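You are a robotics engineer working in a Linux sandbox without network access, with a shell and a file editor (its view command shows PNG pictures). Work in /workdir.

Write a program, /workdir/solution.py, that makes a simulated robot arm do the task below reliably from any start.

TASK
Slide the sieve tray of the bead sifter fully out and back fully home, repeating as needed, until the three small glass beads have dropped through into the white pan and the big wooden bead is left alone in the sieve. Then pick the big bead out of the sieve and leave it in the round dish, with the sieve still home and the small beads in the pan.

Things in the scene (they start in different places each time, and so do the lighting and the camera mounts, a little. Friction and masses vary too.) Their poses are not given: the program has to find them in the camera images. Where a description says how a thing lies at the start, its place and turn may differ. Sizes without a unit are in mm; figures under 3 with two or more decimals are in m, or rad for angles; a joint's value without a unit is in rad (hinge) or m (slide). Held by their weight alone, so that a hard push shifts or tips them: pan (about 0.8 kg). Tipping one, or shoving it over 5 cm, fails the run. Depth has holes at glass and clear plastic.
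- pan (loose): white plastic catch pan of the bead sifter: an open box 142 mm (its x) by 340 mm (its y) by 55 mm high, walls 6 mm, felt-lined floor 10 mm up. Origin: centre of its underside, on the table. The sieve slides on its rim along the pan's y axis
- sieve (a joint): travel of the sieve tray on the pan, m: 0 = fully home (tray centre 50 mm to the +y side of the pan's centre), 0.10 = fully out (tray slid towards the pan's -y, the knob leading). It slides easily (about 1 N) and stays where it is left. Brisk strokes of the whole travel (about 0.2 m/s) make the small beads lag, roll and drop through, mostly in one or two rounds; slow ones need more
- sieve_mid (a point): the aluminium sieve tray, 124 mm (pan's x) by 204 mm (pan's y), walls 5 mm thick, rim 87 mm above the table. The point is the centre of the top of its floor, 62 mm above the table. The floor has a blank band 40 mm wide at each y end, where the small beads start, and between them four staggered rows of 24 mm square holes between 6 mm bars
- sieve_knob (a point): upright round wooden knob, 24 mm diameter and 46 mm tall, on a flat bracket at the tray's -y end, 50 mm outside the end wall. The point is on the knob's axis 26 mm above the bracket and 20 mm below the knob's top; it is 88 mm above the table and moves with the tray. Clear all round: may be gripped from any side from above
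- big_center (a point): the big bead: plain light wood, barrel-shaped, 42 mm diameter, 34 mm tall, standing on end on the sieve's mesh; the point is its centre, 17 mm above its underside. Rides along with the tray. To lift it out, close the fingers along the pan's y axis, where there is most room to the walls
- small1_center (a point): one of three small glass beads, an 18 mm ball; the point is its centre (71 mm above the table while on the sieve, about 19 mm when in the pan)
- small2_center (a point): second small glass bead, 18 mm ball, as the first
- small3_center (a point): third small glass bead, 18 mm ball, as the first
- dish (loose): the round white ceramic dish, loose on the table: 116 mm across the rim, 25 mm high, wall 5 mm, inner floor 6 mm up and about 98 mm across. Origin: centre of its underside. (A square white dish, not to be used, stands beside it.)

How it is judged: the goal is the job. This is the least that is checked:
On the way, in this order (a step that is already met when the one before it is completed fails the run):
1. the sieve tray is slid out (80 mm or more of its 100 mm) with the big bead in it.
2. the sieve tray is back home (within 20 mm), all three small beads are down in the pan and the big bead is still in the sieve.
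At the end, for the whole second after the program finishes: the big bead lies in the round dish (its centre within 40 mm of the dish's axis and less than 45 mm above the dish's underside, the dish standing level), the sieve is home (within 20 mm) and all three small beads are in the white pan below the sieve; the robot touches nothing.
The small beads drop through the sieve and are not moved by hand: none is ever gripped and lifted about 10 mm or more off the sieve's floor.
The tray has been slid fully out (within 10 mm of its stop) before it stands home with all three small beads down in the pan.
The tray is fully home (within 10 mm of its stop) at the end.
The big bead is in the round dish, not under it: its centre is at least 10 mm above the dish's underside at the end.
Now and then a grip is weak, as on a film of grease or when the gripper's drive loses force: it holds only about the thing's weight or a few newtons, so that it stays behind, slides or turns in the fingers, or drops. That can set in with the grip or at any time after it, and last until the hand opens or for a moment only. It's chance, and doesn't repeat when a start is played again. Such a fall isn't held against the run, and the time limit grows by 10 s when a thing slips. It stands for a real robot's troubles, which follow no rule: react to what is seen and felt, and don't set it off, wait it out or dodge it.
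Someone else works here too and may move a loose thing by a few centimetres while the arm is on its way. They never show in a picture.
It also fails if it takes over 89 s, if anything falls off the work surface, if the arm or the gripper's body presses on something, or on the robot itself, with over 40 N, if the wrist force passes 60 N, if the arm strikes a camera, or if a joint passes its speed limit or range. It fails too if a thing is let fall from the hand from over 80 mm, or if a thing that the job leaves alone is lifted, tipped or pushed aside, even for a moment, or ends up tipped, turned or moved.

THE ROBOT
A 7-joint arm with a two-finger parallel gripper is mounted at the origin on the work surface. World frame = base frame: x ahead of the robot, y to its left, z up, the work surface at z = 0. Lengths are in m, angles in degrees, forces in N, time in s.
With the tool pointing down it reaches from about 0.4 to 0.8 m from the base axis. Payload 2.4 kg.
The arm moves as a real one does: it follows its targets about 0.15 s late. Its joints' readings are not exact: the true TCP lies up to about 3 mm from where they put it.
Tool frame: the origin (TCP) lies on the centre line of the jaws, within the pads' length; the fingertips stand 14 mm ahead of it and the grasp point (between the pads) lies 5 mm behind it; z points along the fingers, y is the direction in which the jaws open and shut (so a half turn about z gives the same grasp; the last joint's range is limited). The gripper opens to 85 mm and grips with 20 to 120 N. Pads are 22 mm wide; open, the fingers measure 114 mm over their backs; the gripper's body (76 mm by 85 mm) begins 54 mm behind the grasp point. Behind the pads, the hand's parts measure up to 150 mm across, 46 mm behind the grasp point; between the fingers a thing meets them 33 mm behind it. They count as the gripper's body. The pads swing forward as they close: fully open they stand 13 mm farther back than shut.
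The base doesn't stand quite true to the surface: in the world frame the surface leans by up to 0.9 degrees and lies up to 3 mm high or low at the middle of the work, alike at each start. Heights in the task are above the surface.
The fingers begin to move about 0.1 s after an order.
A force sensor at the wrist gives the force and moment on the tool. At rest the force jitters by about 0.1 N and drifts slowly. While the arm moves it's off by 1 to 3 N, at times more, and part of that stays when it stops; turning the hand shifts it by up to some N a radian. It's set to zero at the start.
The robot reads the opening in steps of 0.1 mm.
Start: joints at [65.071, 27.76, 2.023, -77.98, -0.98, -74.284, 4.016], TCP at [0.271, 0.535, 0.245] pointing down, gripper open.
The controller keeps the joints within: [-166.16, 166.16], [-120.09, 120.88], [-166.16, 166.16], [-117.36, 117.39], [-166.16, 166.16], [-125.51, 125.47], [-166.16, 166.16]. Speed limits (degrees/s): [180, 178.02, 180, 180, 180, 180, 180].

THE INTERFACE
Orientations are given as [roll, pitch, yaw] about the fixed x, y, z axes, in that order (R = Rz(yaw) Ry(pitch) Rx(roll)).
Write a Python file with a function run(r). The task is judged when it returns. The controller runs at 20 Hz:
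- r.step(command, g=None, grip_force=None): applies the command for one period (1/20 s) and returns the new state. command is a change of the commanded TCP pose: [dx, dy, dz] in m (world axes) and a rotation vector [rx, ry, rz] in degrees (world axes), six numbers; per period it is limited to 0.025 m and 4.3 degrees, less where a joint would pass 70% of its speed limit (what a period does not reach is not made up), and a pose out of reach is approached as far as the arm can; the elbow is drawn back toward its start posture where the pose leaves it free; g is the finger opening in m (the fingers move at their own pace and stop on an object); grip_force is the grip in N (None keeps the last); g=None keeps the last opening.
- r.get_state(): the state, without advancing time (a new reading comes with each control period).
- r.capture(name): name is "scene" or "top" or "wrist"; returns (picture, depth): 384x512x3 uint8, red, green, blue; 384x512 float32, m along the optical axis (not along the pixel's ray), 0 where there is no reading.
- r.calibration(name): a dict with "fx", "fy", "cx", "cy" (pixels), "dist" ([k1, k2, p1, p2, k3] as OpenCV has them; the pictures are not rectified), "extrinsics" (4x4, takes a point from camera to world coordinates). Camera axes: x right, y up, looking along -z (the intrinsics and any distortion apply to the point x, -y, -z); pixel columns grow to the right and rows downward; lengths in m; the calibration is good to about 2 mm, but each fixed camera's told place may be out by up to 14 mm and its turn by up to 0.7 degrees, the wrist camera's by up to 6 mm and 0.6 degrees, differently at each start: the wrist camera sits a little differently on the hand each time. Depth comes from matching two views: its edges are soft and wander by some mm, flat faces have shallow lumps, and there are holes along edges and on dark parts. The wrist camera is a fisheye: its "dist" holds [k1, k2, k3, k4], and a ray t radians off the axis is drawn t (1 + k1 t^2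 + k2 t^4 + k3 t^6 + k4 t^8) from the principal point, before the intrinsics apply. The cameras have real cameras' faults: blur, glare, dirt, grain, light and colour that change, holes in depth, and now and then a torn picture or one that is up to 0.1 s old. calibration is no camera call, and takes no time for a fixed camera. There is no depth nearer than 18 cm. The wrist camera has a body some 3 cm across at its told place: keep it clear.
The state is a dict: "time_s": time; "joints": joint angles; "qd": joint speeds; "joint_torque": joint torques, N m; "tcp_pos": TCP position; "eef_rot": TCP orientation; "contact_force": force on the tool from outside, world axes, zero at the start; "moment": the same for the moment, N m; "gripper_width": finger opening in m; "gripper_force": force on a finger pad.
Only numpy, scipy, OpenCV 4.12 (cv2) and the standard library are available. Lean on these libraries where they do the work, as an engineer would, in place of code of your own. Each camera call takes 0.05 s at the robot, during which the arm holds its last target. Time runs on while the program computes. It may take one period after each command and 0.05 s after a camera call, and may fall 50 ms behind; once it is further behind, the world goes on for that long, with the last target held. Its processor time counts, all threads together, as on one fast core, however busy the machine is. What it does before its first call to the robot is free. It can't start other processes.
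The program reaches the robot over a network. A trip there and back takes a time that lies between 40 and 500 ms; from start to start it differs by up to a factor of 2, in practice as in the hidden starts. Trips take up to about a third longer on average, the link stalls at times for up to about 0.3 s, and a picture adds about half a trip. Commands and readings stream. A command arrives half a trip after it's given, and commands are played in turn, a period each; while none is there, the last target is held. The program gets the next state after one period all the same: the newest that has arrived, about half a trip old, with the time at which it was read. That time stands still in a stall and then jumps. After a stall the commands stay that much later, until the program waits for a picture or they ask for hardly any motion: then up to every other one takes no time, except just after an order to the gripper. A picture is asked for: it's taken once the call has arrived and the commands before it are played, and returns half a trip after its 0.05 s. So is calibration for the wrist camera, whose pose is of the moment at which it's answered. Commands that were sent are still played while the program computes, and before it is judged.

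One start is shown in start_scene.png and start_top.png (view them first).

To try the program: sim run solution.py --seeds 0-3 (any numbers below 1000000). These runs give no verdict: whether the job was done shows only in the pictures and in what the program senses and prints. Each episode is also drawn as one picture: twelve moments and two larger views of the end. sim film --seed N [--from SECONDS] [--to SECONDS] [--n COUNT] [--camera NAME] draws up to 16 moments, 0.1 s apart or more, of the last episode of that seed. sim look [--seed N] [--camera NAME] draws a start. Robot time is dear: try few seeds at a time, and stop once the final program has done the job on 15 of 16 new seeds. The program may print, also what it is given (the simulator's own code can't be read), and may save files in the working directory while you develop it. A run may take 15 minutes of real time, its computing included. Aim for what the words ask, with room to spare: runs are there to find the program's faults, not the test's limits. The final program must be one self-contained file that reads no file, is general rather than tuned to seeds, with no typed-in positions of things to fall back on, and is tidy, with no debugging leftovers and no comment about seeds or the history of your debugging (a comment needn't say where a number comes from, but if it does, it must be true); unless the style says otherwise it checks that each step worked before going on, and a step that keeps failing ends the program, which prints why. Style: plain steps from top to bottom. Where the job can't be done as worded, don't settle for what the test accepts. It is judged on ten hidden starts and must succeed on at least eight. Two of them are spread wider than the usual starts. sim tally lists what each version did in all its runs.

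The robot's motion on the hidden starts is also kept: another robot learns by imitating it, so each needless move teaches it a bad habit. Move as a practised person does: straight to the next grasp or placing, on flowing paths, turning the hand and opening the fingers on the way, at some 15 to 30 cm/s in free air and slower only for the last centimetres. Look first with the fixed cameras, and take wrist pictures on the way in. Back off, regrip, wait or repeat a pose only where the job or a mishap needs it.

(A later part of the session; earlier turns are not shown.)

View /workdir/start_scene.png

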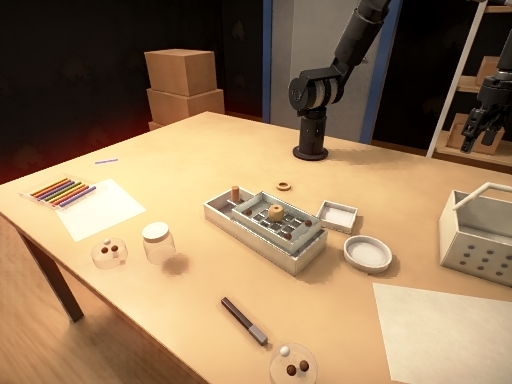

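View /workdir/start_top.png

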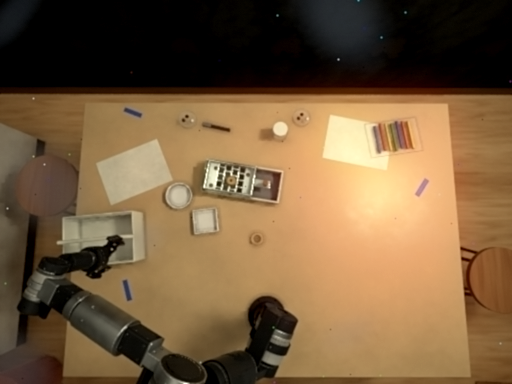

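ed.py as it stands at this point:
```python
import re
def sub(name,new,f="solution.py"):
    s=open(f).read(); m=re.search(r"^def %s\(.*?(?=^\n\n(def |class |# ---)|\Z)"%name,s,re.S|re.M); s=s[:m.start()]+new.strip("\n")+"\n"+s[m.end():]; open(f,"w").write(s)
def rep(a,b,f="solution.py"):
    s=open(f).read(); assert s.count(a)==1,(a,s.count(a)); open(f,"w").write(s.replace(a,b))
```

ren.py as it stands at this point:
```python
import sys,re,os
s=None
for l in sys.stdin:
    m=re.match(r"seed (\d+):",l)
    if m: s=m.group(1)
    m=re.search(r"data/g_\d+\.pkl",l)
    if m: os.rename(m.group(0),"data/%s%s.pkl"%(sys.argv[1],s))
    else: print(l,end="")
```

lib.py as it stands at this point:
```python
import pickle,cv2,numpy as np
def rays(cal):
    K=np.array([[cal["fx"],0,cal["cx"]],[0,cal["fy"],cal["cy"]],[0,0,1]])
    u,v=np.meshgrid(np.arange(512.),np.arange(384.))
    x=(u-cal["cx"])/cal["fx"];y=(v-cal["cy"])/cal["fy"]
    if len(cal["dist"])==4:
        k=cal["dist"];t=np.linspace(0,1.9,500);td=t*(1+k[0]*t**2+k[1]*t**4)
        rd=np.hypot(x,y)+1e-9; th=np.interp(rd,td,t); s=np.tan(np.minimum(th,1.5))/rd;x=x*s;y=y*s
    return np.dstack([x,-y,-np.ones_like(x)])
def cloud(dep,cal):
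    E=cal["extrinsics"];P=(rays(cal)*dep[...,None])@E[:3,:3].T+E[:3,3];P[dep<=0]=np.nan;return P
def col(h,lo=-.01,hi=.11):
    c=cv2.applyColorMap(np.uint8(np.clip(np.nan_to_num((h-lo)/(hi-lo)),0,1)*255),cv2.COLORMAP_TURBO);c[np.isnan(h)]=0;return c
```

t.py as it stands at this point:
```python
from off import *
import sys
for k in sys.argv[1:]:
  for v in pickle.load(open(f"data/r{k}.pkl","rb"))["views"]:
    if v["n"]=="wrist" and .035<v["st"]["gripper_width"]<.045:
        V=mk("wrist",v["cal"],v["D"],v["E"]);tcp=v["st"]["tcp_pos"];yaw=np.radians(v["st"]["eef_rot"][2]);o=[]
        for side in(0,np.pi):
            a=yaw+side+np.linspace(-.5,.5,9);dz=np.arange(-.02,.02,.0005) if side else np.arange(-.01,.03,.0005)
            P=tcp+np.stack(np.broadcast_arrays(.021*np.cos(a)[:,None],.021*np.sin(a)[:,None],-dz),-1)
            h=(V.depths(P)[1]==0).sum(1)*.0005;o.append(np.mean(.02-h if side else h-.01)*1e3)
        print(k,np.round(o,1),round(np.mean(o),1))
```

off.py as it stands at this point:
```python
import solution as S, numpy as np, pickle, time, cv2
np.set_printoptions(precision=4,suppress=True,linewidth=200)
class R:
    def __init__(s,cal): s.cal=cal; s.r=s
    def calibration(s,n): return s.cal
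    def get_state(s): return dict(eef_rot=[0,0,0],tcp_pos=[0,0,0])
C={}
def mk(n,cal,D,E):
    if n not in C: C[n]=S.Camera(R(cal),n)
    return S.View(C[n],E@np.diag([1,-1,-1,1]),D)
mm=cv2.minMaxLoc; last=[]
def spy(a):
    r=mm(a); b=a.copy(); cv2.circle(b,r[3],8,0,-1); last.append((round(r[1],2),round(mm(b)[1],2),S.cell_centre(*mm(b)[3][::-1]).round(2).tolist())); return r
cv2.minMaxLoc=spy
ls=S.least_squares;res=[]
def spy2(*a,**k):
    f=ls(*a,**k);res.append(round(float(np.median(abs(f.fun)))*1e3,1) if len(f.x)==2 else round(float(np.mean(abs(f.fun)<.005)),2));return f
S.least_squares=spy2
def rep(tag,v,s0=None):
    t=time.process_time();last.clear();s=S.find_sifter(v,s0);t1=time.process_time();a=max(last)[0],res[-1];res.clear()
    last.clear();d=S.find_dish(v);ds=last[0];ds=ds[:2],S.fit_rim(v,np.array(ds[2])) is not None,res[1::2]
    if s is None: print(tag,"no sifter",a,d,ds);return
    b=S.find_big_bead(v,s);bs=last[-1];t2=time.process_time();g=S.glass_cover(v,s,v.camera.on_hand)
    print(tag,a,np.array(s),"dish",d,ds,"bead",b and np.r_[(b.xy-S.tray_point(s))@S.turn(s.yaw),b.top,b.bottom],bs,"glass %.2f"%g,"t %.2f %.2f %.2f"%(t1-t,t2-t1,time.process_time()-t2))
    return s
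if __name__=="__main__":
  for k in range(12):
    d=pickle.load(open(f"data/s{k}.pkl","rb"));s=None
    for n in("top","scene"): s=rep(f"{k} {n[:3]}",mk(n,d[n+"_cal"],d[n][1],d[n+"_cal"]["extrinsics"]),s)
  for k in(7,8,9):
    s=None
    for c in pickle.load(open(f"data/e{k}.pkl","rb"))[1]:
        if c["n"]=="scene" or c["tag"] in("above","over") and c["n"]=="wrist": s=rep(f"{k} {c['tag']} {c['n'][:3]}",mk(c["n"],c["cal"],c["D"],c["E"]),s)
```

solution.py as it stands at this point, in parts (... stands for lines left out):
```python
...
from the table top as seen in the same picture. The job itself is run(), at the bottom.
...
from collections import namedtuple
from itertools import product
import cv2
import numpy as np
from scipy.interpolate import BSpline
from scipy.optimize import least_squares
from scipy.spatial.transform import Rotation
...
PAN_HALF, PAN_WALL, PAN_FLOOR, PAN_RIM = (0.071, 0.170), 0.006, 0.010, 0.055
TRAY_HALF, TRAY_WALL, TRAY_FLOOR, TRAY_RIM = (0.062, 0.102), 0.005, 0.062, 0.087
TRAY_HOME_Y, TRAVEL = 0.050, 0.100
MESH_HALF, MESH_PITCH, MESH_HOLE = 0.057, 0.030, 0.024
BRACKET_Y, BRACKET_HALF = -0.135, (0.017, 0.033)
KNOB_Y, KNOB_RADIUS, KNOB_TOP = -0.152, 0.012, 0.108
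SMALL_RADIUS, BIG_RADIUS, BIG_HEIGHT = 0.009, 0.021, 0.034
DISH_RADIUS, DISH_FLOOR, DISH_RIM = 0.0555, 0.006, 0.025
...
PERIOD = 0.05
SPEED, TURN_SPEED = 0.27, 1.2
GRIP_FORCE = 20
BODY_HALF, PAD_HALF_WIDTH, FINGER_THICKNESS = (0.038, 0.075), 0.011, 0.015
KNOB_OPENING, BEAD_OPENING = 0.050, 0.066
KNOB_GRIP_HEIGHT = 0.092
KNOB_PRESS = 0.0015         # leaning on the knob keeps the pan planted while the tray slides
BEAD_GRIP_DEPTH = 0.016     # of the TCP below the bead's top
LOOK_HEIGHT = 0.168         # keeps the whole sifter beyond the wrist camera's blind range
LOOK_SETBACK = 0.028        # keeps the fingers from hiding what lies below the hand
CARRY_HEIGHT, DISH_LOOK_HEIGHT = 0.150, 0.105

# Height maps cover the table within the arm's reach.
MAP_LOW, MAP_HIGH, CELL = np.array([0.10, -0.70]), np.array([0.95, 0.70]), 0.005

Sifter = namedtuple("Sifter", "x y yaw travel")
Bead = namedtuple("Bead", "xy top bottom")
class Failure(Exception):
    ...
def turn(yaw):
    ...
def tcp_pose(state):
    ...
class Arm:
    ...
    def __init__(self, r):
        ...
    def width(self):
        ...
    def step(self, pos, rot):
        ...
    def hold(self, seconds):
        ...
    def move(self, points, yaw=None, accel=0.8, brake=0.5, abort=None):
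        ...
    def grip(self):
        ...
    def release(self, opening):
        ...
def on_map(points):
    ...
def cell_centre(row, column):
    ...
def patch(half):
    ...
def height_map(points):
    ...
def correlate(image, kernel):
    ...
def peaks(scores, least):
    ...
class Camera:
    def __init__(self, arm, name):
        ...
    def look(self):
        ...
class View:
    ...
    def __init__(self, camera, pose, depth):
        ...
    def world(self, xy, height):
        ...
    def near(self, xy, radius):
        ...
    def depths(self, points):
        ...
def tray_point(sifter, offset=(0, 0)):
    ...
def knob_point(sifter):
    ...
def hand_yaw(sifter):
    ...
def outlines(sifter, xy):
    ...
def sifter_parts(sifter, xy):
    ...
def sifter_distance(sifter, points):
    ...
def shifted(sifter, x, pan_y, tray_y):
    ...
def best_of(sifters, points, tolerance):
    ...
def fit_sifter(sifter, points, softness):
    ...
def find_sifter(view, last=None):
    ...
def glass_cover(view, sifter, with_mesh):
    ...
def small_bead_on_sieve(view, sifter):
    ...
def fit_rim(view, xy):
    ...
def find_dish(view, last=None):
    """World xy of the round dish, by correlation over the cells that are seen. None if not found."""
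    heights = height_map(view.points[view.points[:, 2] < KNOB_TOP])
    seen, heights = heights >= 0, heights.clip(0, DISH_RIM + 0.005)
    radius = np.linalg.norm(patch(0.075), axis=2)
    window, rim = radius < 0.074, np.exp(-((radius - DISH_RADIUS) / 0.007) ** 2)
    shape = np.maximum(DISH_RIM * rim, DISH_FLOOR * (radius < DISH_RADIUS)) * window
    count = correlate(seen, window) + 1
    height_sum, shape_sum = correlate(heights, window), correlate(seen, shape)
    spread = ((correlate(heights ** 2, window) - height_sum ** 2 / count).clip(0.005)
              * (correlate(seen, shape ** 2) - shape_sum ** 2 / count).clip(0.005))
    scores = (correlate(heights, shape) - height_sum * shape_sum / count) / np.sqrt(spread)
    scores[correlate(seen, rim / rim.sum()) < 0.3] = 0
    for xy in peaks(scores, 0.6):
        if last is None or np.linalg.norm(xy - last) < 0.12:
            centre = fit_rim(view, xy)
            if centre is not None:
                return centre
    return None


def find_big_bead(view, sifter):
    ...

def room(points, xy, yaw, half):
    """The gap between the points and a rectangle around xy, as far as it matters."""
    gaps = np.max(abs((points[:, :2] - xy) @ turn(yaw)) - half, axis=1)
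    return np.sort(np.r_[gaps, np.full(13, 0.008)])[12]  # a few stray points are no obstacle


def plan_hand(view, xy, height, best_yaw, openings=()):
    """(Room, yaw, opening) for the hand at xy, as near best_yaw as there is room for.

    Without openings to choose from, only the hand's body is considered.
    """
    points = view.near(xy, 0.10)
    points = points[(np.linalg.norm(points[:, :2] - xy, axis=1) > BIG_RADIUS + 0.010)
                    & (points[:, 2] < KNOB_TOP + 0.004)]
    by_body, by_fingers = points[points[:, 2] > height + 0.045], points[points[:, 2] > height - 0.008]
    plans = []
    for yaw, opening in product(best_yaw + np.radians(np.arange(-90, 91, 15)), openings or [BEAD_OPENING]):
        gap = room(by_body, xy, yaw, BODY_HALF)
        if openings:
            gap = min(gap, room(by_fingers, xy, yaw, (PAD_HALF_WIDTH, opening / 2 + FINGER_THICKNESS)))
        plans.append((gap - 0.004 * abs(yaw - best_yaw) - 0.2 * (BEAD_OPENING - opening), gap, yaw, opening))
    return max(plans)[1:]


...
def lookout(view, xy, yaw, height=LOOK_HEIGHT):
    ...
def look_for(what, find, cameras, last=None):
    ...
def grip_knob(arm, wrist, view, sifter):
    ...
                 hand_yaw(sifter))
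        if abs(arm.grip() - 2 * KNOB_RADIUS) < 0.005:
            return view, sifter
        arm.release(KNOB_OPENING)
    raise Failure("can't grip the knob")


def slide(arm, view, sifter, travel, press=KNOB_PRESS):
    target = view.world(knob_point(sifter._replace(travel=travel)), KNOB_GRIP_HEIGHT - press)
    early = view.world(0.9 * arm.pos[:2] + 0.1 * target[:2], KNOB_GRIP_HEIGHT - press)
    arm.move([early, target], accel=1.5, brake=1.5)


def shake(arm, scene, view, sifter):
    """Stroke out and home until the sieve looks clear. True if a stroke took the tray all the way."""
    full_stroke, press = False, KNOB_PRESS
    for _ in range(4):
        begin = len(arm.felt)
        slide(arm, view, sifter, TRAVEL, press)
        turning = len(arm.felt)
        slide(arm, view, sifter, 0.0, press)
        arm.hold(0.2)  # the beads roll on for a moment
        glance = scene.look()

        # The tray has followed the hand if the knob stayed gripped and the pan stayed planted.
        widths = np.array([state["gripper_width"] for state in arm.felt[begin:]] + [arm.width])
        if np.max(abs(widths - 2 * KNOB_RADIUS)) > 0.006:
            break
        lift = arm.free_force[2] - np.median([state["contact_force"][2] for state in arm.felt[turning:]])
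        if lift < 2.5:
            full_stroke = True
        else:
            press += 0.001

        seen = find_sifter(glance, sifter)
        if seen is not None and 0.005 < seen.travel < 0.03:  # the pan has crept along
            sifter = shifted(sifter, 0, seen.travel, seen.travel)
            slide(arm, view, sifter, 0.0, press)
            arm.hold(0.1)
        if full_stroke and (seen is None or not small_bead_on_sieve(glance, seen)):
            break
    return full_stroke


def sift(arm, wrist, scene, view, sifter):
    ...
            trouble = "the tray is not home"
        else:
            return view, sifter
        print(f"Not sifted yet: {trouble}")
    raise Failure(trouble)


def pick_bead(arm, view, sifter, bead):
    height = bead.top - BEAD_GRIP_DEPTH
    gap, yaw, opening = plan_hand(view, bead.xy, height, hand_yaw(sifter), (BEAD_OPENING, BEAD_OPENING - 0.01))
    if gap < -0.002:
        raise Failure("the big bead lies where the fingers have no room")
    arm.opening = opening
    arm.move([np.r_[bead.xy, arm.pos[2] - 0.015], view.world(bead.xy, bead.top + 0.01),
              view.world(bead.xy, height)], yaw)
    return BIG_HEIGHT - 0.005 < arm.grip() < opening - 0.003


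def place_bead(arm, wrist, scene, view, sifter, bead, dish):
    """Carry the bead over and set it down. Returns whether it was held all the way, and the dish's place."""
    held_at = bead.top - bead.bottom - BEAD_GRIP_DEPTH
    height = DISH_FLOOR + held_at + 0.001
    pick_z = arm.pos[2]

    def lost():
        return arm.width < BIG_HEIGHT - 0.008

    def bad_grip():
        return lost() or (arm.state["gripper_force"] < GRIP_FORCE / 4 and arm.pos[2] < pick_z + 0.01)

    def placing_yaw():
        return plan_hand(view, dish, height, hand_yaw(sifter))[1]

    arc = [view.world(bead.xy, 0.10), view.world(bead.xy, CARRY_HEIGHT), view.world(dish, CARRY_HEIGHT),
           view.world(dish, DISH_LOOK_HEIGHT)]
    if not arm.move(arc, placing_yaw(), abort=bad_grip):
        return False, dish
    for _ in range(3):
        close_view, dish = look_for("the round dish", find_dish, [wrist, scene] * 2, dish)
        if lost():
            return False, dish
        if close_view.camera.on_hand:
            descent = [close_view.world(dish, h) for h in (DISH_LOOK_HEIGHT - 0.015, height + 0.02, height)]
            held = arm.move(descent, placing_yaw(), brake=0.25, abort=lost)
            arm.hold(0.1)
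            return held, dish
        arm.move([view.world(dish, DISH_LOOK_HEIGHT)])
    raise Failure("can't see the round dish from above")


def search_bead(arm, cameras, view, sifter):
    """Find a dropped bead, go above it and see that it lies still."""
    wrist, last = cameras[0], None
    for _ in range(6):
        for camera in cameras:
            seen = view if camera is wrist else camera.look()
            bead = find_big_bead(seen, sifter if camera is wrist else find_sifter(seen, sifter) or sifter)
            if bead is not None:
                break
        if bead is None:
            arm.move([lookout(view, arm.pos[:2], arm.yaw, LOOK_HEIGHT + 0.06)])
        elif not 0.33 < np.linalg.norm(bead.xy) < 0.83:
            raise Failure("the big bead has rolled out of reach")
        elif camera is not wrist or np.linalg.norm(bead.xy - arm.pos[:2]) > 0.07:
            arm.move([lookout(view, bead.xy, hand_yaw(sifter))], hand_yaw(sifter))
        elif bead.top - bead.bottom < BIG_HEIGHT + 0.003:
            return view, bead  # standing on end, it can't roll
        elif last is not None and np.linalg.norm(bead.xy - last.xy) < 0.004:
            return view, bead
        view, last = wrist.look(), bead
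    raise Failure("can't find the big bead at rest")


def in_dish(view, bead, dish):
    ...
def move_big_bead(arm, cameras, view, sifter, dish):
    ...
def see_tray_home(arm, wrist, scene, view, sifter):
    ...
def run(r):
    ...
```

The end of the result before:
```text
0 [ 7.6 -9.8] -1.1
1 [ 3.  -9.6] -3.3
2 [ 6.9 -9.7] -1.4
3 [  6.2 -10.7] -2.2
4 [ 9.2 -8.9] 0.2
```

```bash
cd /workdir; cat > e5.py <<'E'
from ed import *
sub("slide",'''
def slide(arm, view, sifter, travel, press=KNOB_PRESS):
    target = view.world(knob_point(sifter._replace(travel=travel)), KNOB_GRIP_HEIGHT - press)
    arm.move([target], accel=1.5, brake=1.5)


def lift_going_out(arm, states):
    """How hard the hand pulled the knob upward during the outward stroke, in N."""
    gone = np.array([np.linalg.norm(state["tcp_pos"] - states[0]["tcp_pos"]) for state in states])
    outward = states[np.argmax(gone >= 0.2 * gone.max()):np.argmax(gone) + 1]
    return arm.free_force[2] - np.median([state["contact_force"][2] for state in outward])
''')
rep('''    full_stroke, press = False, KNOB_PRESS
''','''    full_stroke, press = False, KNOB_PRESS
    arm.step(arm.pos - [0, 0, press + 0.001], arm.rot)  # the closing fingers draw the knob up a little
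''')
rep("        turning = len(arm.felt)\n","")
rep('''        lift = arm.free_force[2] - np.median([state["contact_force"][2] for state in arm.felt[turning:]])
        if lift < 2.5:''','''        lift = lift_going_out(arm, arm.felt[begin:])
        if lift < 2.5:''')
rep('''def room(''','''def sag(view, arm):
    """How far the held bead has slid down the pads, from its outline, which is too near for depth."""
    angles, drops = np.meshgrid(arm.yaw + np.linspace(-0.5, 0.5, 9), np.linspace(0, 0.019, 39))
    flank = arm.pos + np.dstack([BIG_RADIUS * np.cos(angles), BIG_RADIUS * np.sin(angles), -drops])
    excess = 0.019 * np.mean(view.depths(flank)[1] == 0) - BEAD_OUTLINE_DROP
    return excess if excess > 0.004 else 0.0


def room(''')
rep("LOOK_HEIGHT = 0.168 ","BEAD_OUTLINE_DROP = 0.0065  # of a well-held bead's outline below the TCP, seen from the wrist\nLOOK_HEIGHT = 0.168 ")
rep("            descent = [","            height += sag(close_view, arm)\n            descent = [")
rep("held_at + 0.001\n","held_at + 0.0015\n")
E
python3 e5.py
cat > p_drop.py <<'E'
_mv=Arm.move;N=dict(d=0,s=0)
def mv(a,points,yaw=None,accel=.8,brake=.5,abort=None):
    if accel==1.5 and N["s"]<2:
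        N["s"]+=1;accel=brake=.06
    if abort and len(points)==4 and N["d"]==0:
        N["d"]=1;p0=a.pos.copy();frac=[.25,.45,.62,.8][int(p0[0]*1e4)%4];L=np.linalg.norm(points[-1][:2]-p0[:2]);LOG("TESTDROP",frac)
        def ab():
            if np.linalg.norm(a.pos[:2]-p0[:2])>frac*L-.03:
                N["d"]+=1;a.opening=.046 if N["d"]<6 else 0.
            return abort()
        return _mv(a,points,yaw,accel,brake,ab)
    return _mv(a,points,yaw,accel,brake,abort)
Arm.move=mv
E
python3 mkdev.py p_drop.py; sim run dev.py --seeds 20-23 | python3 ren.py r | grep -v " rim "
```

```text
seed 20: ran (32.06 s, 0.58 s of it while the program computed)
  peaks (forces smoothed over 0.04 s; joint_speed as a share of its limit): {'wrist_N': 32.23, 'joint_speed': 0.21}; upsets: ['dish was moved 26 mm at 19.5 s']
  printed:
    0.8 find_sifter top [0.4694 0.0044 0.0126 0.003 ]
    1.4 find_dish scene [0.5845 0.3249]
    5.2 find_sifter wrist [0.4712 0.0158 0.0113 0.0041]
    6.7 grip 0.0232 [ 0.4724 -0.0903  0.0958]
    12.6    lift -18.5 [ 6.  6.  6.  8. 25. 28. 28. 29. 30. 31. 28. 23. 23. 22. 22. 22. 21. 20. 19. 19. 18. 18. 18. 17. 17. 17. 17. 16. 18. 22. 22. 18. 18. 18. 17. 17. 18. 18. 18. 17. 18. 18. 17. 17. 18. 18. 18. 17. 18.
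     18. 17. 18. 18. 18. 18.]
    12.7 find_sifter scene [0.4662 0.012  0.0045 0.0011]
    12.7 glass_cover scene 1.0
    14.6    lift -17.5 [18. 18. 18. 18. 18. 13. 16. 19. 18. 17. 15. 17. 18. 16. 17.]
    14.7 find_sifter scene [0.466  0.0113 0.0098 0.0006]
    14.7 glass_cover scene 0.3888888888888889
    14.7 shake  True
    16.9 find_sifter wrist [0.4704 0.0164 0.0121 0.0011]
    16.9 glass_cover wrist 0.5
    16.9 find_big_bead wrist [0.4485 0.068  0.0962 0.0612]
    17.0 find_dish wrist [0.5838 0.3264]
    17.0 plan_hand wrist (0.008, 0.012138934036226567, 0.066)
    18.4 grip 0.041 [0.4485 0.068  0.0826]
    18.4 plan_hand wrist (0.008, 0.012138934036226567, 0.066)
    18.4 TESTDROP 0.25
    21.8 find_big_bead wrist [0.4806 0.1143 0.0961 0.0616]
    23.4 find_big_bead wrist [0.4795 0.1122 0.0962 0.0614]
    The big bead is not in the dish yet
    23.4 find_dish wrist [0.5629 0.3413]
    23.5 plan_hand wrist (0.006214758336500988, 0.012138934036226567, 0.056)
    24.9 grip 0.0408 [0.4795 0.1122 0.0817]
    24.9 plan_hand wrist (0.008, 0.012138934036226567, 0.066)
    27.2 find_dish wrist [0.5647 0.3444]
    27.2 sag wrist 0.0
    27.2 plan_hand wrist (0.008, 0.012138934036226567, 0.066)
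    30.0 find_big_bead wrist [0.5657 0.3461 0.0401 0.0058]
    30.6 find_sifter scene [ 0.4663  0.0107 -0.002   0.0003]
    Done: the sieve is clear and home, and the big bead is in the round dish
seed 21: ran (32.97 s, 0.46 s of it while the program computed)
  peaks (forces smoothed over 0.04 s; joint_speed as a share of its limit): {'wrist_N': 21.28, 'joint_speed': 0.21}
  printed:
    0.9 find_sifter top [ 0.554   0.0429 -0.2473  0.004 ]
    1.4 find_dish scene [0.5588 0.3558]
    5.2 find_sifter wrist [ 0.5469  0.0315 -0.2485  0.0065]
    6.6 grip 0.0232 [ 0.5202 -0.0737  0.0943]
    12.6    lift -10.3 [ 2.  1.  1.  0. 15. 20. 20. 20. 20. 20. 19. 19. 18. 17. 17. 16. 15. 14. 14. 12. 11. 11. 10. 10.  9.  8.  8.  8.  8.  8.  8.  7.  7.  7.  8.  7.  8.  8.  8.  9.  9. 10. 10. 10. 11. 12. 14. 15. 11.
      9.  6.  6.  7. 11.]
    12.6 find_sifter scene [ 0.5403  0.0284 -0.2449  0.0013]
    12.6 glass_cover scene 1.0
    14.6    lift -6.2 [11. 11. 11. 11. 11. 13. 13. 10.  8.  4.  5.  6.  8. 14. 10.]
    14.6 find_sifter scene [ 0.54    0.0284 -0.2508  0.0006]
    14.6 glass_cover scene 0.5185185185185185
    14.6 shake  True
    16.9 find_sifter wrist [ 0.546   0.032  -0.2454  0.0006]
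    16.9 glass_cover wrist 0.4444444444444444
    16.9 find_big_bead wrist [0.5777 0.0795 0.0965 0.0612]
    17.0 find_dish wrist [0.5636 0.3566]
    17.0 plan_hand wrist (0.008, -0.2453775900333477, 0.066)
    18.5 grip 0.0413 [0.5777 0.0795 0.0808]
    18.5 plan_hand wrist (0.008, -0.2453775900333477, 0.066)
    18.5 TESTDROP 0.45
    22.0 find_big_bead wrist [ 0.6591  0.3087  0.0409 -0.    ]
    23.6 find_big_bead wrist [0.6603 0.3102 0.0407 0.0001]
    The big bead is not in the dish yet
    23.6 find_dish wrist [0.5661 0.3598]
    23.6 plan_hand wrist (0.008, -0.2453775900333477, 0.066)
    25.3 grip 0.0447 [0.6603 0.3102 0.0239]
    25.3 plan_hand wrist (0.008, -0.2453775900333477, 0.066)
    27.4 find_dish wrist [0.5631 0.3601]
    27.4 sag wrist 0.005625356125356125
    27.4 plan_hand wrist (0.008, -0.2453775900333477, 0.066)
    30.1 find_big_bead wrist [0.5639 0.3611 0.0465 0.0058]
    30.9 find_big_bead wrist [0.5635 0.3609 0.0466 0.0059]
    31.5 find_sifter scene [ 0.5406  0.0284 -0.2516  0.0009]
    Done: the sieve is clear and home, and the big bead is in the round dish
seed 22: ran (29.87 s, 0.53 s of it while the program computed)
  peaks (forces smoothed over 0.04 s; joint_speed as a share of its limit): {'wrist_N': 18.12, 'joint_speed': 0.17}
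  printed:
    0.8 find_sifter top [ 0.5884 -0.0421  0.0955  0.0027]
    1.2 find_dish scene [0.6008 0.3204]
    5.5 find_sifter wrist [ 0.5913 -0.0366  0.0925  0.0033]
    6.9 grip 0.0234 [ 0.601  -0.1414  0.0876]
    12.8    lift -6.1 [ 2.  1.  0.  6. 13. 14. 15. 17. 17. 13. 10. 10.  9.  9.  8.  8.  8.  7.  7.  7.  6.  6.  6.  6.  5.  5.  5.  5.  5.  6.  9. 10.  7.  6.  6.  6.  6.  6.  7.  7.  6.  7.  7.  7.  7.  6.  6.  7.  7.
      7.  7.  7.  7.  7.  7.]
    12.8 find_sifter scene [ 0.5857 -0.0276  0.0826  0.0018]
    12.8 glass_cover scene 1.0
    14.7    lift -6.5 [ 7.  8.  7.  7.  6.  4.  5.  5.  7.  7.  8. 11. 10. 10. 11.]
    14.8 find_sifter scene [ 0.5821 -0.029   0.0892  0.0009]
    14.8 glass_cover scene 0.5185185185185185
    14.8 shake  True
    17.0 find_sifter wrist [ 0.5921 -0.0379  0.0918  0.0011]
    17.0 glass_cover wrist 0.35714285714285715
    17.0 find_big_bead wrist [0.5741 0.0132 0.0969 0.0616]
    17.0 find_dish wrist [0.6099 0.3113]
    17.0 plan_hand wrist (0.008, 0.09181613458636884, 0.066)
    18.4 grip 0.0411 [0.5741 0.0132 0.0763]
    18.4 plan_hand wrist (0.008, 0.09181613458636884, 0.066)
    18.4 TESTDROP 0.25
    21.7 find_big_bead wrist [0.5859 0.0871 0.0969 0.0621]
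    23.2 find_big_bead wrist [0.5855 0.0865 0.0971 0.0621]
    The big bead is not in the dish yet
    23.2 find_dish wrist [0.6091 0.3115]
    23.2 plan_hand wrist (0.008, 0.09181613458636884, 0.066)
    24.6 grip 0.0462 [0.5855 0.0865 0.0759]
    24.6 plan_hand wrist (0.008, 0.09181613458636884, 0.066)
    26.8 find_dish wrist None
    27.3 find_dish scene None
    27.9 find_dish wrist None
    28.4 find_dish scene None
    Stopped: can't find the round dish
seed 23: ran (32.77 s, 0.57 s of it while the program computed)
  peaks (forces smoothed over 0.04 s; joint_speed as a share of its limit): {'wrist_N': 13.0, 'joint_speed': 0.24}; upsets: ['dish was moved 27 mm at 3.1 s']
  printed:
    1.0 find_sifter top [ 0.6154  0.017  -0.2318  0.0051]
    1.7 find_dish scene [0.5021 0.3279]
    5.8 find_sifter wrist [ 0.6168  0.0268 -0.2396  0.0066]
    7.3 grip 0.0231 [ 0.591  -0.0787  0.097 ]
    13.4    lift -5.1 [-1. -2. -3. -3. -4. -4. -4.  9. 11. 11. 10. 10. 10.  9.  9.  9.  8.  7.  7.  6.  5.  5.  5.  5.  5.  5.  5.  5.  5.  5.  5.  5.  5.  5.  5.  5.  5.  5.  6.  6.  6.  7.  7.  7.  8.  8.  9. 10. 10.
      7.  4.  7.  7.  9.]
    13.5 find_sifter scene [ 0.6085  0.0335 -0.2362  0.0004]
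    13.5 glass_cover scene 1.0
    15.6    lift -9.2 [10.  9.  9.  9. 10. 10. 12. 12. 10.  9.  8.  9.  9.  9.  7.]
    15.7 find_sifter scene [ 0.6085  0.0331 -0.2369  0.0002]
    15.7 glass_cover scene 0.4444444444444444
    15.7 shake  True
    18.1 find_sifter wrist [ 0.6154  0.0271 -0.2368  0.0008]
    18.1 glass_cover wrist 0.3333333333333333
    18.1 find_big_bead wrist [0.6189 0.077  0.0964 0.0612]
    18.1 find_dish wrist [0.5298 0.336 ]
    18.1 plan_hand wrist (0.008, -0.2367669302820241, 0.066)
    19.7 grip 0.041 [0.6189 0.077  0.0836]
    19.7 plan_hand wrist (0.008, -0.2367669302820241, 0.066)
    19.7 TESTDROP 0.45
    23.5 find_big_bead wrist [ 0.4709  0.2699  0.0344 -0.    ]
    The big bead is not in the dish yet
    23.5 find_dish wrist [0.5295 0.3355]
    23.5 plan_hand wrist (0.008, 0.2868318453162747, 0.066)
    25.4 grip 0.041 [0.4709 0.2699 0.0219]
    25.4 plan_hand wrist (0.008, -0.2367669302820241, 0.066)
    27.6 find_dish wrist [0.527  0.3379]
    27.6 sag wrist 0.0
    27.6 plan_hand wrist (0.008, -0.2367669302820241, 0.066)
    30.6 find_big_bead wrist [0.5268 0.3385 0.0404 0.0059]
    31.3 find_sifter scene [ 0.6083  0.0335 -0.2395  0.0002]
    Done: the sieve is clear and home, and the big bead is in the round dish
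seed 20 drawn, picture: /workdir/pics/film_26_20.png
seed 21 drawn, picture: /workdir/pics/film_26_21.png
seed 22 drawn, picture: /workdir/pics/film_26_22.png
seed 23 drawn, picture: /workdir/pics/film_26_23.png
4 run
```

View /workdir/pics/film_26_22.png

```bash
cd /workdir; cat > t.py <<'E'
from off import *
from lib import *
R=[]
for v in pickle.load(open(f"data/r22.pkl","rb"))["views"][-6:-2]:
    a=np.s_[100:320,150:420];P=cloud(v["D"],dict(v["cal"],extrinsics=v["E"]));R.append(np.vstack([v["im"][a][...,::-1],col(P[...,2])[a]]))
cv2.imwrite("pics/h.png",cv2.resize(np.hstack(R),None,fx=1.8,fy=1.8,interpolation=0))
for k in (0,1,2,3,4,20,21,22,23):
  for v in pickle.load(open(f"data/r{k}.pkl","rb"))["views"][-4:]:
    last.clear();res.clear();V=mk(v["n"],v["cal"],v["D"],v["E"]);print(k,v["n"],round(v["st"]["gripper_width"],3),S.find_dish(V),last[0],res)
E
python3 t.py
```

View /workdir/pics/h.png

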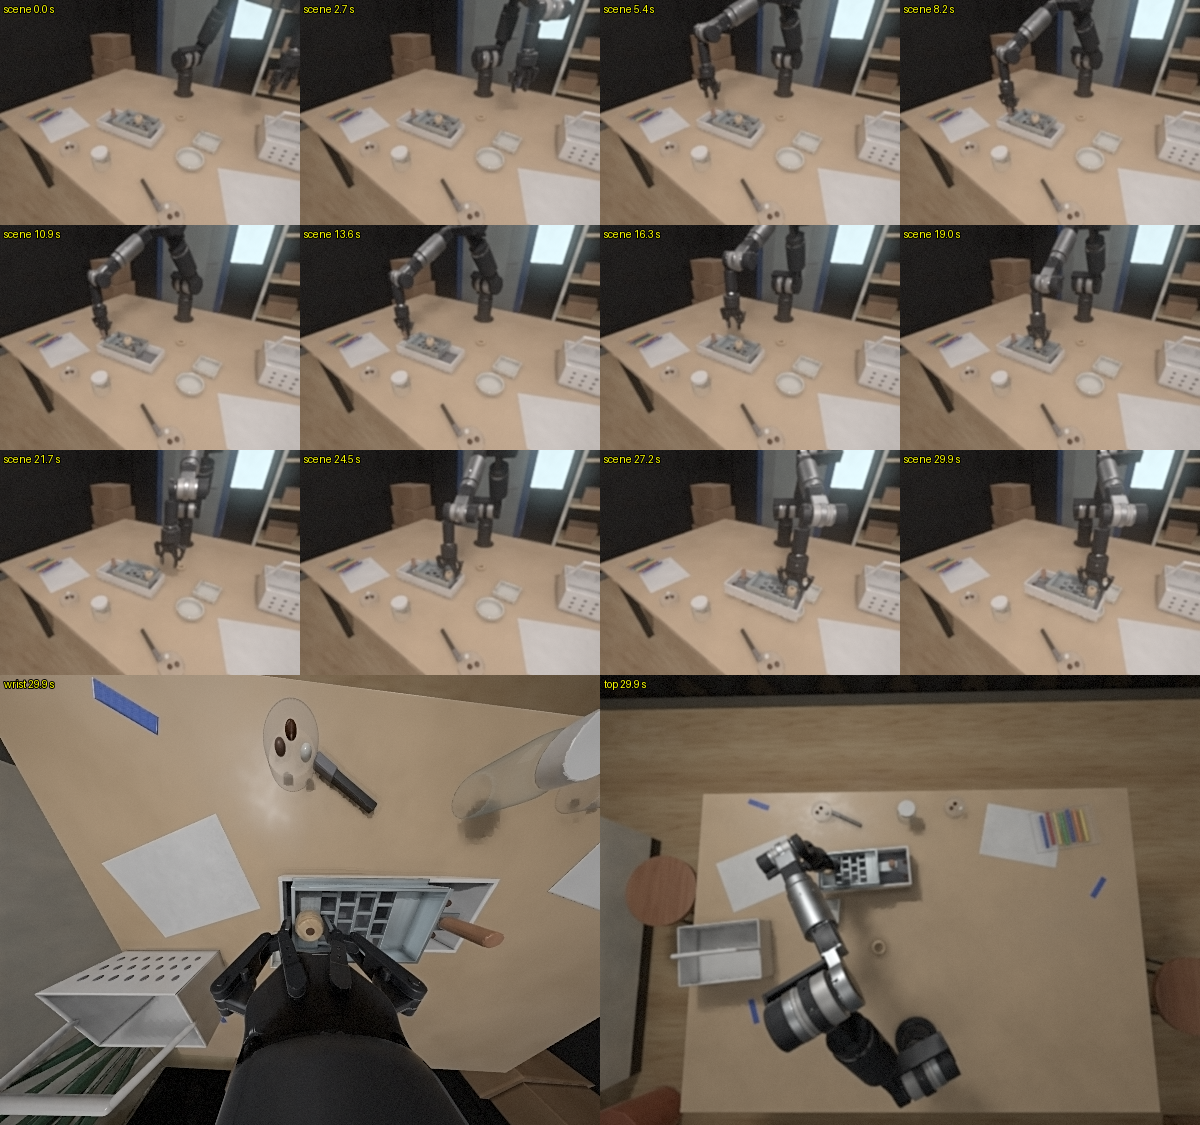

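```text
0 wrist 0.053 [0.5775 0.4134] (0.78, 0.52, [0.27, 0.59]) [1.2, 1.2]
0 wrist 0.041 [0.5789 0.4155] (0.8, 0.51, [0.44, 0.29]) [2.1, 2.1]
0 wrist 0.053 [0.5796 0.4139] (0.63, 0.45, [0.44, 0.29]) [2.3, 2.3]
0 scene 0.053 None (0.53, 0.46, [0.57, 0.41]) []
1 wrist 0.05 [0.5885 0.2862] (0.82, 0.51, [0.32, 0.59]) [1.9, 1.9]
1 wrist 0.041 [0.5894 0.2869] (0.75, 0.54, [0.37, 0.6]) [2.0, 2.0]
1 wrist 0.053 [0.5903 0.2875] (0.62, 0.52, [0.37, 0.6]) [2.3, 2.3]
1 scene 0.053 None (0.52, 0.45, [0.43, 0.33]) []
2 wrist 0.05 [0.4683 0.259 ] (0.74, 0.47, [0.63, 0.33]) [2.0, 1.9]
2 wrist 0.041 [0.4848 0.253 ] (0.83, 0.56, [0.37, 0.6]) [2.4, 2.4]
2 wrist 0.053 [0.4863 0.2524] (0.61, 0.57, [0.38, 0.6]) [2.4, 2.4]
2 scene 0.053 None (0.54, 0.47, [0.17, 0.6]) []
3 wrist 0.05 [0.4881 0.4191] (0.81, 0.51, [0.38, 0.6]) [1.5, 1.3]
3 wrist 0.041 [0.4888 0.4189] (0.81, 0.45, [0.62, 0.27]) [2.0, 2.0]
3 wrist 0.053 None (0.58, 0.46, [0.62, 0.28]) []
3 scene 0.053 None (0.48, 0.45, [0.37, 0.6]) []
4 wrist 0.05 [0.5732 0.2155] (0.8, 0.51, [0.37, 0.6]) [2.0, 1.9]
4 wrist 0.041 [0.5745 0.2166] (0.78, 0.5, [0.38, 0.59]) [1.9, 1.9]
4 wrist 0.053 None (0.57, 0.42, [0.66, -0.01]) []
4 scene 0.053 None (0.55, 0.42, [0.33, 0.6]) []
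20 wrist 0.053 [0.5629 0.3413] (0.8, 0.52, [0.39, 0.33]) [1.9, 1.9]
20 wrist 0.041 [0.5647 0.3444] (0.71, 0.44, [0.38, 0.59]) [2.1, 2.1]
20 wrist 0.053 None (0.59, 0.52, [0.39, 0.3]) []
20 scene 0.053 None (0.42, 0.41, [0.37, 0.6]) []
21 wrist 0.045 [0.5631 0.3601] (0.67, 0.46, [0.55, -0.05]) [1.9, 1.9]
21 wrist 0.055 None (0.56, 0.37, [0.72, 0.25]) []
21 wrist 0.055 None (0.59, 0.4, [0.73, 0.25]) []
21 scene 0.055 None (0.54, 0.47, [0.17, 0.59]) []
22 wrist 0.046 None (0.43, 0.36, [0.62, 0.3]) []
22 scene 0.046 None (0.5, 0.42, [0.17, 0.6]) []
22 wrist 0.046 None (0.4, 0.35, [0.61, 0.31]) []
22 scene 0.046 None (0.46, 0.46, [0.36, 0.61]) []
23 wrist 0.053 [0.5295 0.3355] (0.81, 0.59, [0.38, 0.58]) [2.1, 2.0]
23 wrist 0.041 [0.527  0.3379] (0.76, 0.41, [0.63, 0.14]) [2.2, 2.1]
23 wrist 0.053 [0.5298 0.3372] (0.61, 0.57, [0.38, 0.56]) [2.5, 2.5]
23 scene 0.053 None (0.47, 0.44, [0.17, 0.66]) []
```

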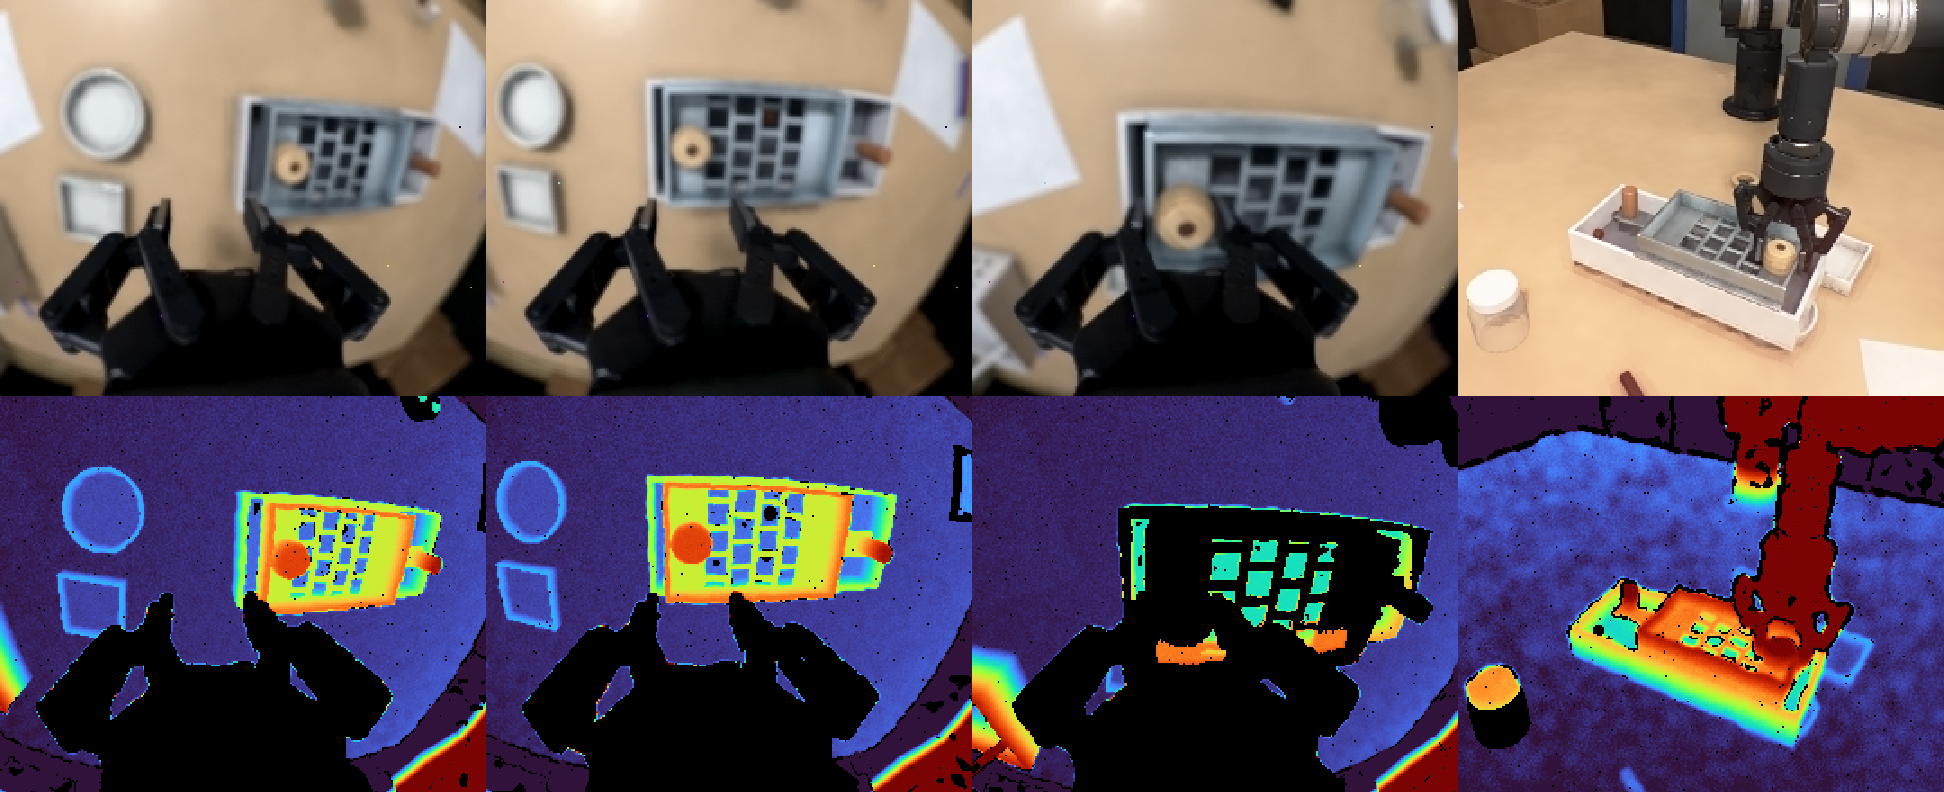

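```bash
cd /workdir; cat > e6.py <<'E'
from ed import *
rep('''def plan_hand(view, xy, height, best_yaw, openings=()):
    """(Room, yaw, opening) for the hand at xy, as near best_yaw as there is room for.

    Without openings to choose from, only the hand's body is considered.
    """
    points = view.near(xy, 0.10)
    points = points[(np.linalg.norm(points[:, :2] - xy, axis=1) > BIG_RADIUS + 0.010)
                    & (points[:, 2] < KNOB_TOP + 0.004)]
''','''def plan_hand(view, sifter, xy, height, openings=()):
    """(Room, yaw, opening) for the hand at xy, its jaws as near the pan's y axis as there is room for.

    Without openings to choose from, only the hand's body is considered.
    """
    points = view.near(xy, 0.10)
    points = points[(np.linalg.norm(points[:, :2] - xy, axis=1) > BIG_RADIUS + 0.003)
                    & (points[:, 2] < KNOB_TOP + 0.004)]
    # A wall that touches the bead blends with it in the picture, so add the sifter's known shape.
    grid = xy + 0.4 * patch(0.15).reshape(-1, 2)
    for side, _, top in sifter_parts(sifter, grid):
        points = np.vstack([points, np.insert(grid[side < 0], 2, top, axis=1)])

    best_yaw = hand_yaw(sifter)
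''')
rep("plan_hand(view, bead.xy, height, hand_yaw(sifter), (","plan_hand(view, sifter, bead.xy, height, (")
rep("plan_hand(view, dish, height, hand_yaw(sifter))","plan_hand(view, sifter, dish, height)")
rep("    if gap < -0.002:","    if gap < 0:")
rep("    return BIG_HEIGHT - 0.005 < arm.grip() < opening - 0.003","""    widest = 2 * BIG_RADIUS + (0.001 if on_end(bead) else 0.0035)
    return BIG_HEIGHT - 0.005 < arm.grip() < widest""")
rep('''def pick_bead(arm, view, sifter, bead):
''','''def pick_bead(arm, view, sifter, bead):
    """Grip the bead. False if the fingers hold nothing, or more than the bead."""
''')
rep('''def sag(''','''def on_end(bead):
    return bead.top - bead.bottom < BIG_HEIGHT + 0.003


def sag(''')
rep("        elif bead.top - bead.bottom < BIG_HEIGHT + 0.003:\n            return view, bead  # standing on end, it can't roll\n        elif last is not None and np.linalg.norm(bead.xy - last.xy) < 0.004:\n","        elif on_end(bead) or (last is not None and np.linalg.norm(bead.xy - last.xy) < 0.004):\n")
rep('"""Find a dropped bead, go above it and see that it lies still."""','"""Find the bead, starting with this wrist view; go above it if need be, and see that it is not rolling."""')
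rep("press + 0.001], arm.rot)","press + 0.0005], arm.rot)")
rep("height_map(view.points[view.points[:, 2] < KNOB_TOP])","height_map(view.points[view.points[:, 2] < TRAY_FLOOR + 0.005])")
rep("peaks(scores, 0.6)","peaks(scores, 0.6 if last is None else 0.55)")
E
python3 e6.py
cat > t.py <<'E'
import dev as S, off, pickle, numpy as np
off.S=S; off.cv2.minMaxLoc=off.mm; L=[]; S.LOG=lambda *a: L.append(a)
for k in (0,1,2,3,4,20,21,22,23):
  s=None
  for v in pickle.load(open(f"data/r{k}.pkl","rb"))["views"]:
    V=off.mk(v["n"],v["cal"],v["D"],v["E"])
    if v["n"]=="top": s=S.find_sifter(V)
    if v["n"]=="wrist" and v["st"]["tcp_pos"][2]>.15:
        s=S.find_sifter(V,s) or s;b=S.find_big_bead(V,s);p=S.plan_hand(V,s,b.xy,b.top-.016,(.066,.056))
        print(k,((b.xy-S.tray_point(s))@S.turn(s.yaw)).round(3),round(p[0],4),round(np.degrees(p[1]-s.yaw)),p[2])
sq={0:(.4325,.2925),1:(.4325,.3225),2:(.6225,.3325),3:(.6175,.2775),4:(.4075,.3475),5:(.4525,.2825),8:(.4175,.3025),9:(.6325,.3175)}
for k,xy in sq.items():
    d=pickle.load(open(f"data/s{k}.pkl","rb"));n="scene";print("square",S.fit_rim(off.mk(n,d[n+"_cal"],d[n][1],d[n+"_cal"]["extrinsics"]),np.array(xy)),L[-1])
E
python3 mkdev.py; python3 t.py
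sed -i 's/N\["s"\]<2/N["s"]<0/; s/frac=\[.25,.45,.62,.8\]\[int(p0\[0\]\*1e4)%4\]/frac=[.25,.25,.3,.55][int(p0[0]*1e4)%4]/' p_drop.py
python3 mkdev.py p_drop.py; sim run dev.py --seeds 22-25 | python3 ren.py d | grep -vE " rim |find_sifter|find_dish"
```

```text
0 [ 0.014 -0.004] 0.008 0 0.066
0 [ 0.013 -0.001] 0.008 0 0.066
0 [0.012 0.002] 0.008 0 0.066
0 [ 0.013 -0.002] 0.008 0 0.066
1 [-0.009 -0.005] 0.008 0 0.066
1 [-0.008 -0.002] 0.008 0 0.066
2 [-0.002  0.001] 0.008 0 0.066
2 [-0.003  0.003] 0.008 0 0.066
3 [ 0.014 -0.001] 0.008 0 0.066
3 [0.014 0.002] 0.008 0 0.066
4 [ 0.026 -0.004] 0.008 0 0.066
4 [ 0.026 -0.001] 0.008 0 0.066
20 [-0.021  0.   ] 0.008 0 0.066
20 [-0.021  0.003] 0.008 0 0.066
20 [0.012 0.05 ] 0.0068 45 0.056
20 [0.011 0.047] 0.0063 0 0.056
21 [0.019 0.002] 0.008 0 0.066
21 [0.019 0.004] 0.008 0 0.066
21 [0.042 0.248] 0.008 0 0.066
21 [0.042 0.248] 0.008 0 0.066
22 [-0.014  0.001] 0.008 0 0.066
22 [-0.013  0.004] 0.008 0 0.066
22 [0.005 0.078] 0.008 90 0.056
22 [0.004 0.077] 0.008 90 0.056
23 [-0.008 -0.003] 0.008 0 0.066
23 [-0.008  0.   ] 0.008 0 0.066
23 [-0.196  0.155] 0.008 30 0.066
square None ('   rim', 3.8, 4.0, 291)
square None ('   rim', 4.5, 3.8, 325)
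square None ('   rim', 5.4, 4.1, 477)
square None ('   rim', 5.0, 4.1, 452)
square None ('   rim', 4.9, 3.6, 339)
square None ('   rim', 5.0, 4.3, 339)
square None ('   rim', 4.4, 4.0, 310)
square None ('   rim', 5.2, 4.0, 525)
seed 22: ran (25.73 s, 0.57 s of it while the program computed)
  peaks (forces smoothed over 0.04 s; joint_speed as a share of its limit): {'wrist_N': 12.81, 'joint_speed': 0.34}
  printed:
    6.9 grip 0.0234 [ 0.601  -0.1415  0.0877]
    8.8    lift -5.0 [ 2.  0. -0.  6. 13.  6.  5.  4.  5.  6.  7.  8.  7.  7.  7.]
    8.8 glass_cover scene 0.5185185185185185
    8.8 shake  True
    11.1 glass_cover wrist 0.4444444444444444
    11.1 find_big_bead wrist [0.5739 0.0148 0.0969 0.0618]
    11.1 plan_hand wrist (0.008, 0.09107215461652185, 0.066)
    12.5 grip 0.0411 [0.5739 0.0148 0.0761]
    12.5 plan_hand wrist (0.008, 0.09107215461652185, 0.066)
    12.5 TESTDROP 0.55
    16.1 find_big_bead wrist [0.5996 0.2181 0.0409 0.0001]
    16.7 find_big_bead wrist [0.5998 0.2191 0.041  0.0001]
    The big bead is not in the dish yet
    16.8 plan_hand wrist (0.008, 0.8764703180139701, 0.066)
    18.4 grip 0.0443 [0.5998 0.2191 0.0191]
    18.4 plan_hand wrist (0.008, 0.09107215461652185, 0.066)
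    20.4 sag wrist 0.0
    20.4 plan_hand wrist (0.008, 0.09107215461652185, 0.066)
    23.1 find_big_bead wrist [0.6085 0.312  0.047  0.0059]
    23.8 find_big_bead wrist [0.6092 0.3124 0.047  0.0059]
    Done: the sieve is clear and home, and the big bead is in the round dish
seed 23: ran (29.97 s, 0.6 s of it while the program computed)
  peaks (forces smoothed over 0.04 s; joint_speed as a share of its limit): {'wrist_N': 11.29, 'joint_speed': 0.33}; upsets: ['dish was moved 27 mm at 3.1 s']
  printed:
    7.3 grip 0.0231 [ 0.591  -0.0786  0.097 ]
    9.5    lift -2.5 [-1. -2. -2. -3. -3. -4. -2.  6.  7.  6.  3.  1.  2.  3.  9.]
    9.6 glass_cover scene 0.5
    9.6 shake  True
    12.0 glass_cover wrist 0.37037037037037035
    12.0 find_big_bead wrist [0.6186 0.0781 0.0965 0.0612]
    12.1 plan_hand wrist (0.008, -0.2524150693409706, 0.066)
    13.6 grip 0.041 [0.6186 0.0781 0.0838]
    13.6 plan_hand wrist (0.008, -0.2524150693409706, 0.066)
    13.6 TESTDROP 0.3
    17.2 find_big_bead wrist None
    17.9 find_big_bead scene [0.6443 0.1522 0.0959 0.0601]
    19.7 find_big_bead wrist [0.6473 0.1426 0.0963 0.0616]
    The big bead is not in the dish yet
    19.8 plan_hand wrist (0.005028529804510899, -1.5614120083367178, 0.066)
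    22.2 grip 0.041 [0.6473 0.1426 0.0832]
    22.2 plan_hand wrist (0.008, -0.2524150693409706, 0.066)
    24.7 sag wrist 0.0
    24.7 plan_hand wrist (0.008, -0.2524150693409706, 0.066)
    27.7 find_big_bead wrist [0.5286 0.3365 0.0402 0.0058]
    Done: the sieve is clear and home, and the big bead is in the round dish
seed 24: ran (25.17 s, 0.59 s of it while the program computed)
  peaks (forces smoothed over 0.04 s; joint_speed as a share of its limit): {'wrist_N': 24.59, 'joint_speed': 0.2}; upsets: ['dish was moved 35 mm at 1.8 s']
  printed:
    6.0 grip 0.0234 [ 0.4737 -0.094   0.0876]
    7.8    lift -17.3 [ 4.  4.  4. 20. 24. 18. 18. 16. 17. 19. 19. 19. 16. 16. 14.]
    8.0 glass_cover scene 0.2222222222222222
    8.0 shake  True
    10.1 glass_cover wrist 0.3333333333333333
    10.1 find_big_bead wrist [0.4893 0.0664 0.0972 0.0618]
    10.1 plan_hand wrist (0.008, 0.004803436985400422, 0.066)
    11.6 grip 0.041 [0.4893 0.0664 0.0756]
    11.6 plan_hand wrist (0.008, 0.004803436985400422, 0.066)
    11.6 TESTDROP 0.25
    14.7 find_big_bead wrist [0.4432 0.1122 0.1016 0.0623]
    16.2 find_big_bead wrist [0.4438 0.111  0.1015 0.0622]
    The big bead is not in the dish yet
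    16.2 plan_hand wrist (0.008, 0.004803436985400422, 0.056)
    17.5 grip 0.0369 [0.4438 0.111  0.0802]
    17.5 plan_hand wrist (0.008, 0.004803436985400422, 0.066)
    20.0 sag wrist 0.0
    20.0 plan_hand wrist (0.008, 0.004803436985400422, 0.066)
    22.6 find_big_bead wrist [0.3263 0.3999 0.047  0.006 ]
    23.2 find_big_bead wrist [0.3272 0.4008 0.0471 0.006 ]
    Done: the sieve is clear and home, and the big bead is in the round dish
seed 25: ran (28.58 s, 0.54 s of it while the program computed)
  peaks (forces smoothed over 0.04 s; joint_speed as a share of its limit): {'wrist_N': 15.88, 'joint_speed': 0.19}
  printed:
    7.5 grip 0.0232 [ 0.5401 -0.234   0.0919]
    9.5    lift -9.9 [ 2.  1.  1.  1.  9. 18. 10.  9.  9. 10. 10. 13. 13. 11.  9.]
    9.6 glass_cover scene 0.5
    9.6 shake  True
    12.0 glass_cover wrist 0.3888888888888889
    12.0 find_big_bead wrist [ 0.5356 -0.0809  0.0969  0.0617]
    12.1 plan_hand wrist (0.008, -0.08156368086754195, 0.066)
    13.6 grip 0.041 [ 0.5356 -0.0809  0.0791]
    13.6 plan_hand wrist (0.008, -0.08156368086754195, 0.066)
    13.6 TESTDROP 0.25
    17.2 find_big_bead wrist [ 0.5298 -0.0857  0.0968  0.0615]
    19.2 find_big_bead wrist [ 0.5296 -0.0872  0.0969  0.0617]
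    The big bead is not in the dish yet
    19.2 plan_hand wrist (0.008, -0.08156368086754195, 0.066)
    20.8 grip 0.0411 [ 0.5296 -0.0872  0.0794]
    20.8 plan_hand wrist (0.008, -0.08156368086754195, 0.066)
    23.6 sag wrist 0.0
    23.6 plan_hand wrist (0.008, -0.08156368086754195, 0.066)
    26.4 find_big_bead wrist [0.5567 0.2505 0.0406 0.006 ]
    Done: the sieve is clear and home, and the big bead is in the round dish
seed 22 drawn, picture: /workdir/pics/film_30_22.png
seed 23 drawn, picture: /workdir/pics/film_30_23.png
seed 24 drawn, picture: /workdir/pics/film_30_24.png
seed 25 drawn, picture: /workdir/pics/film_30_25.png
4 run
```

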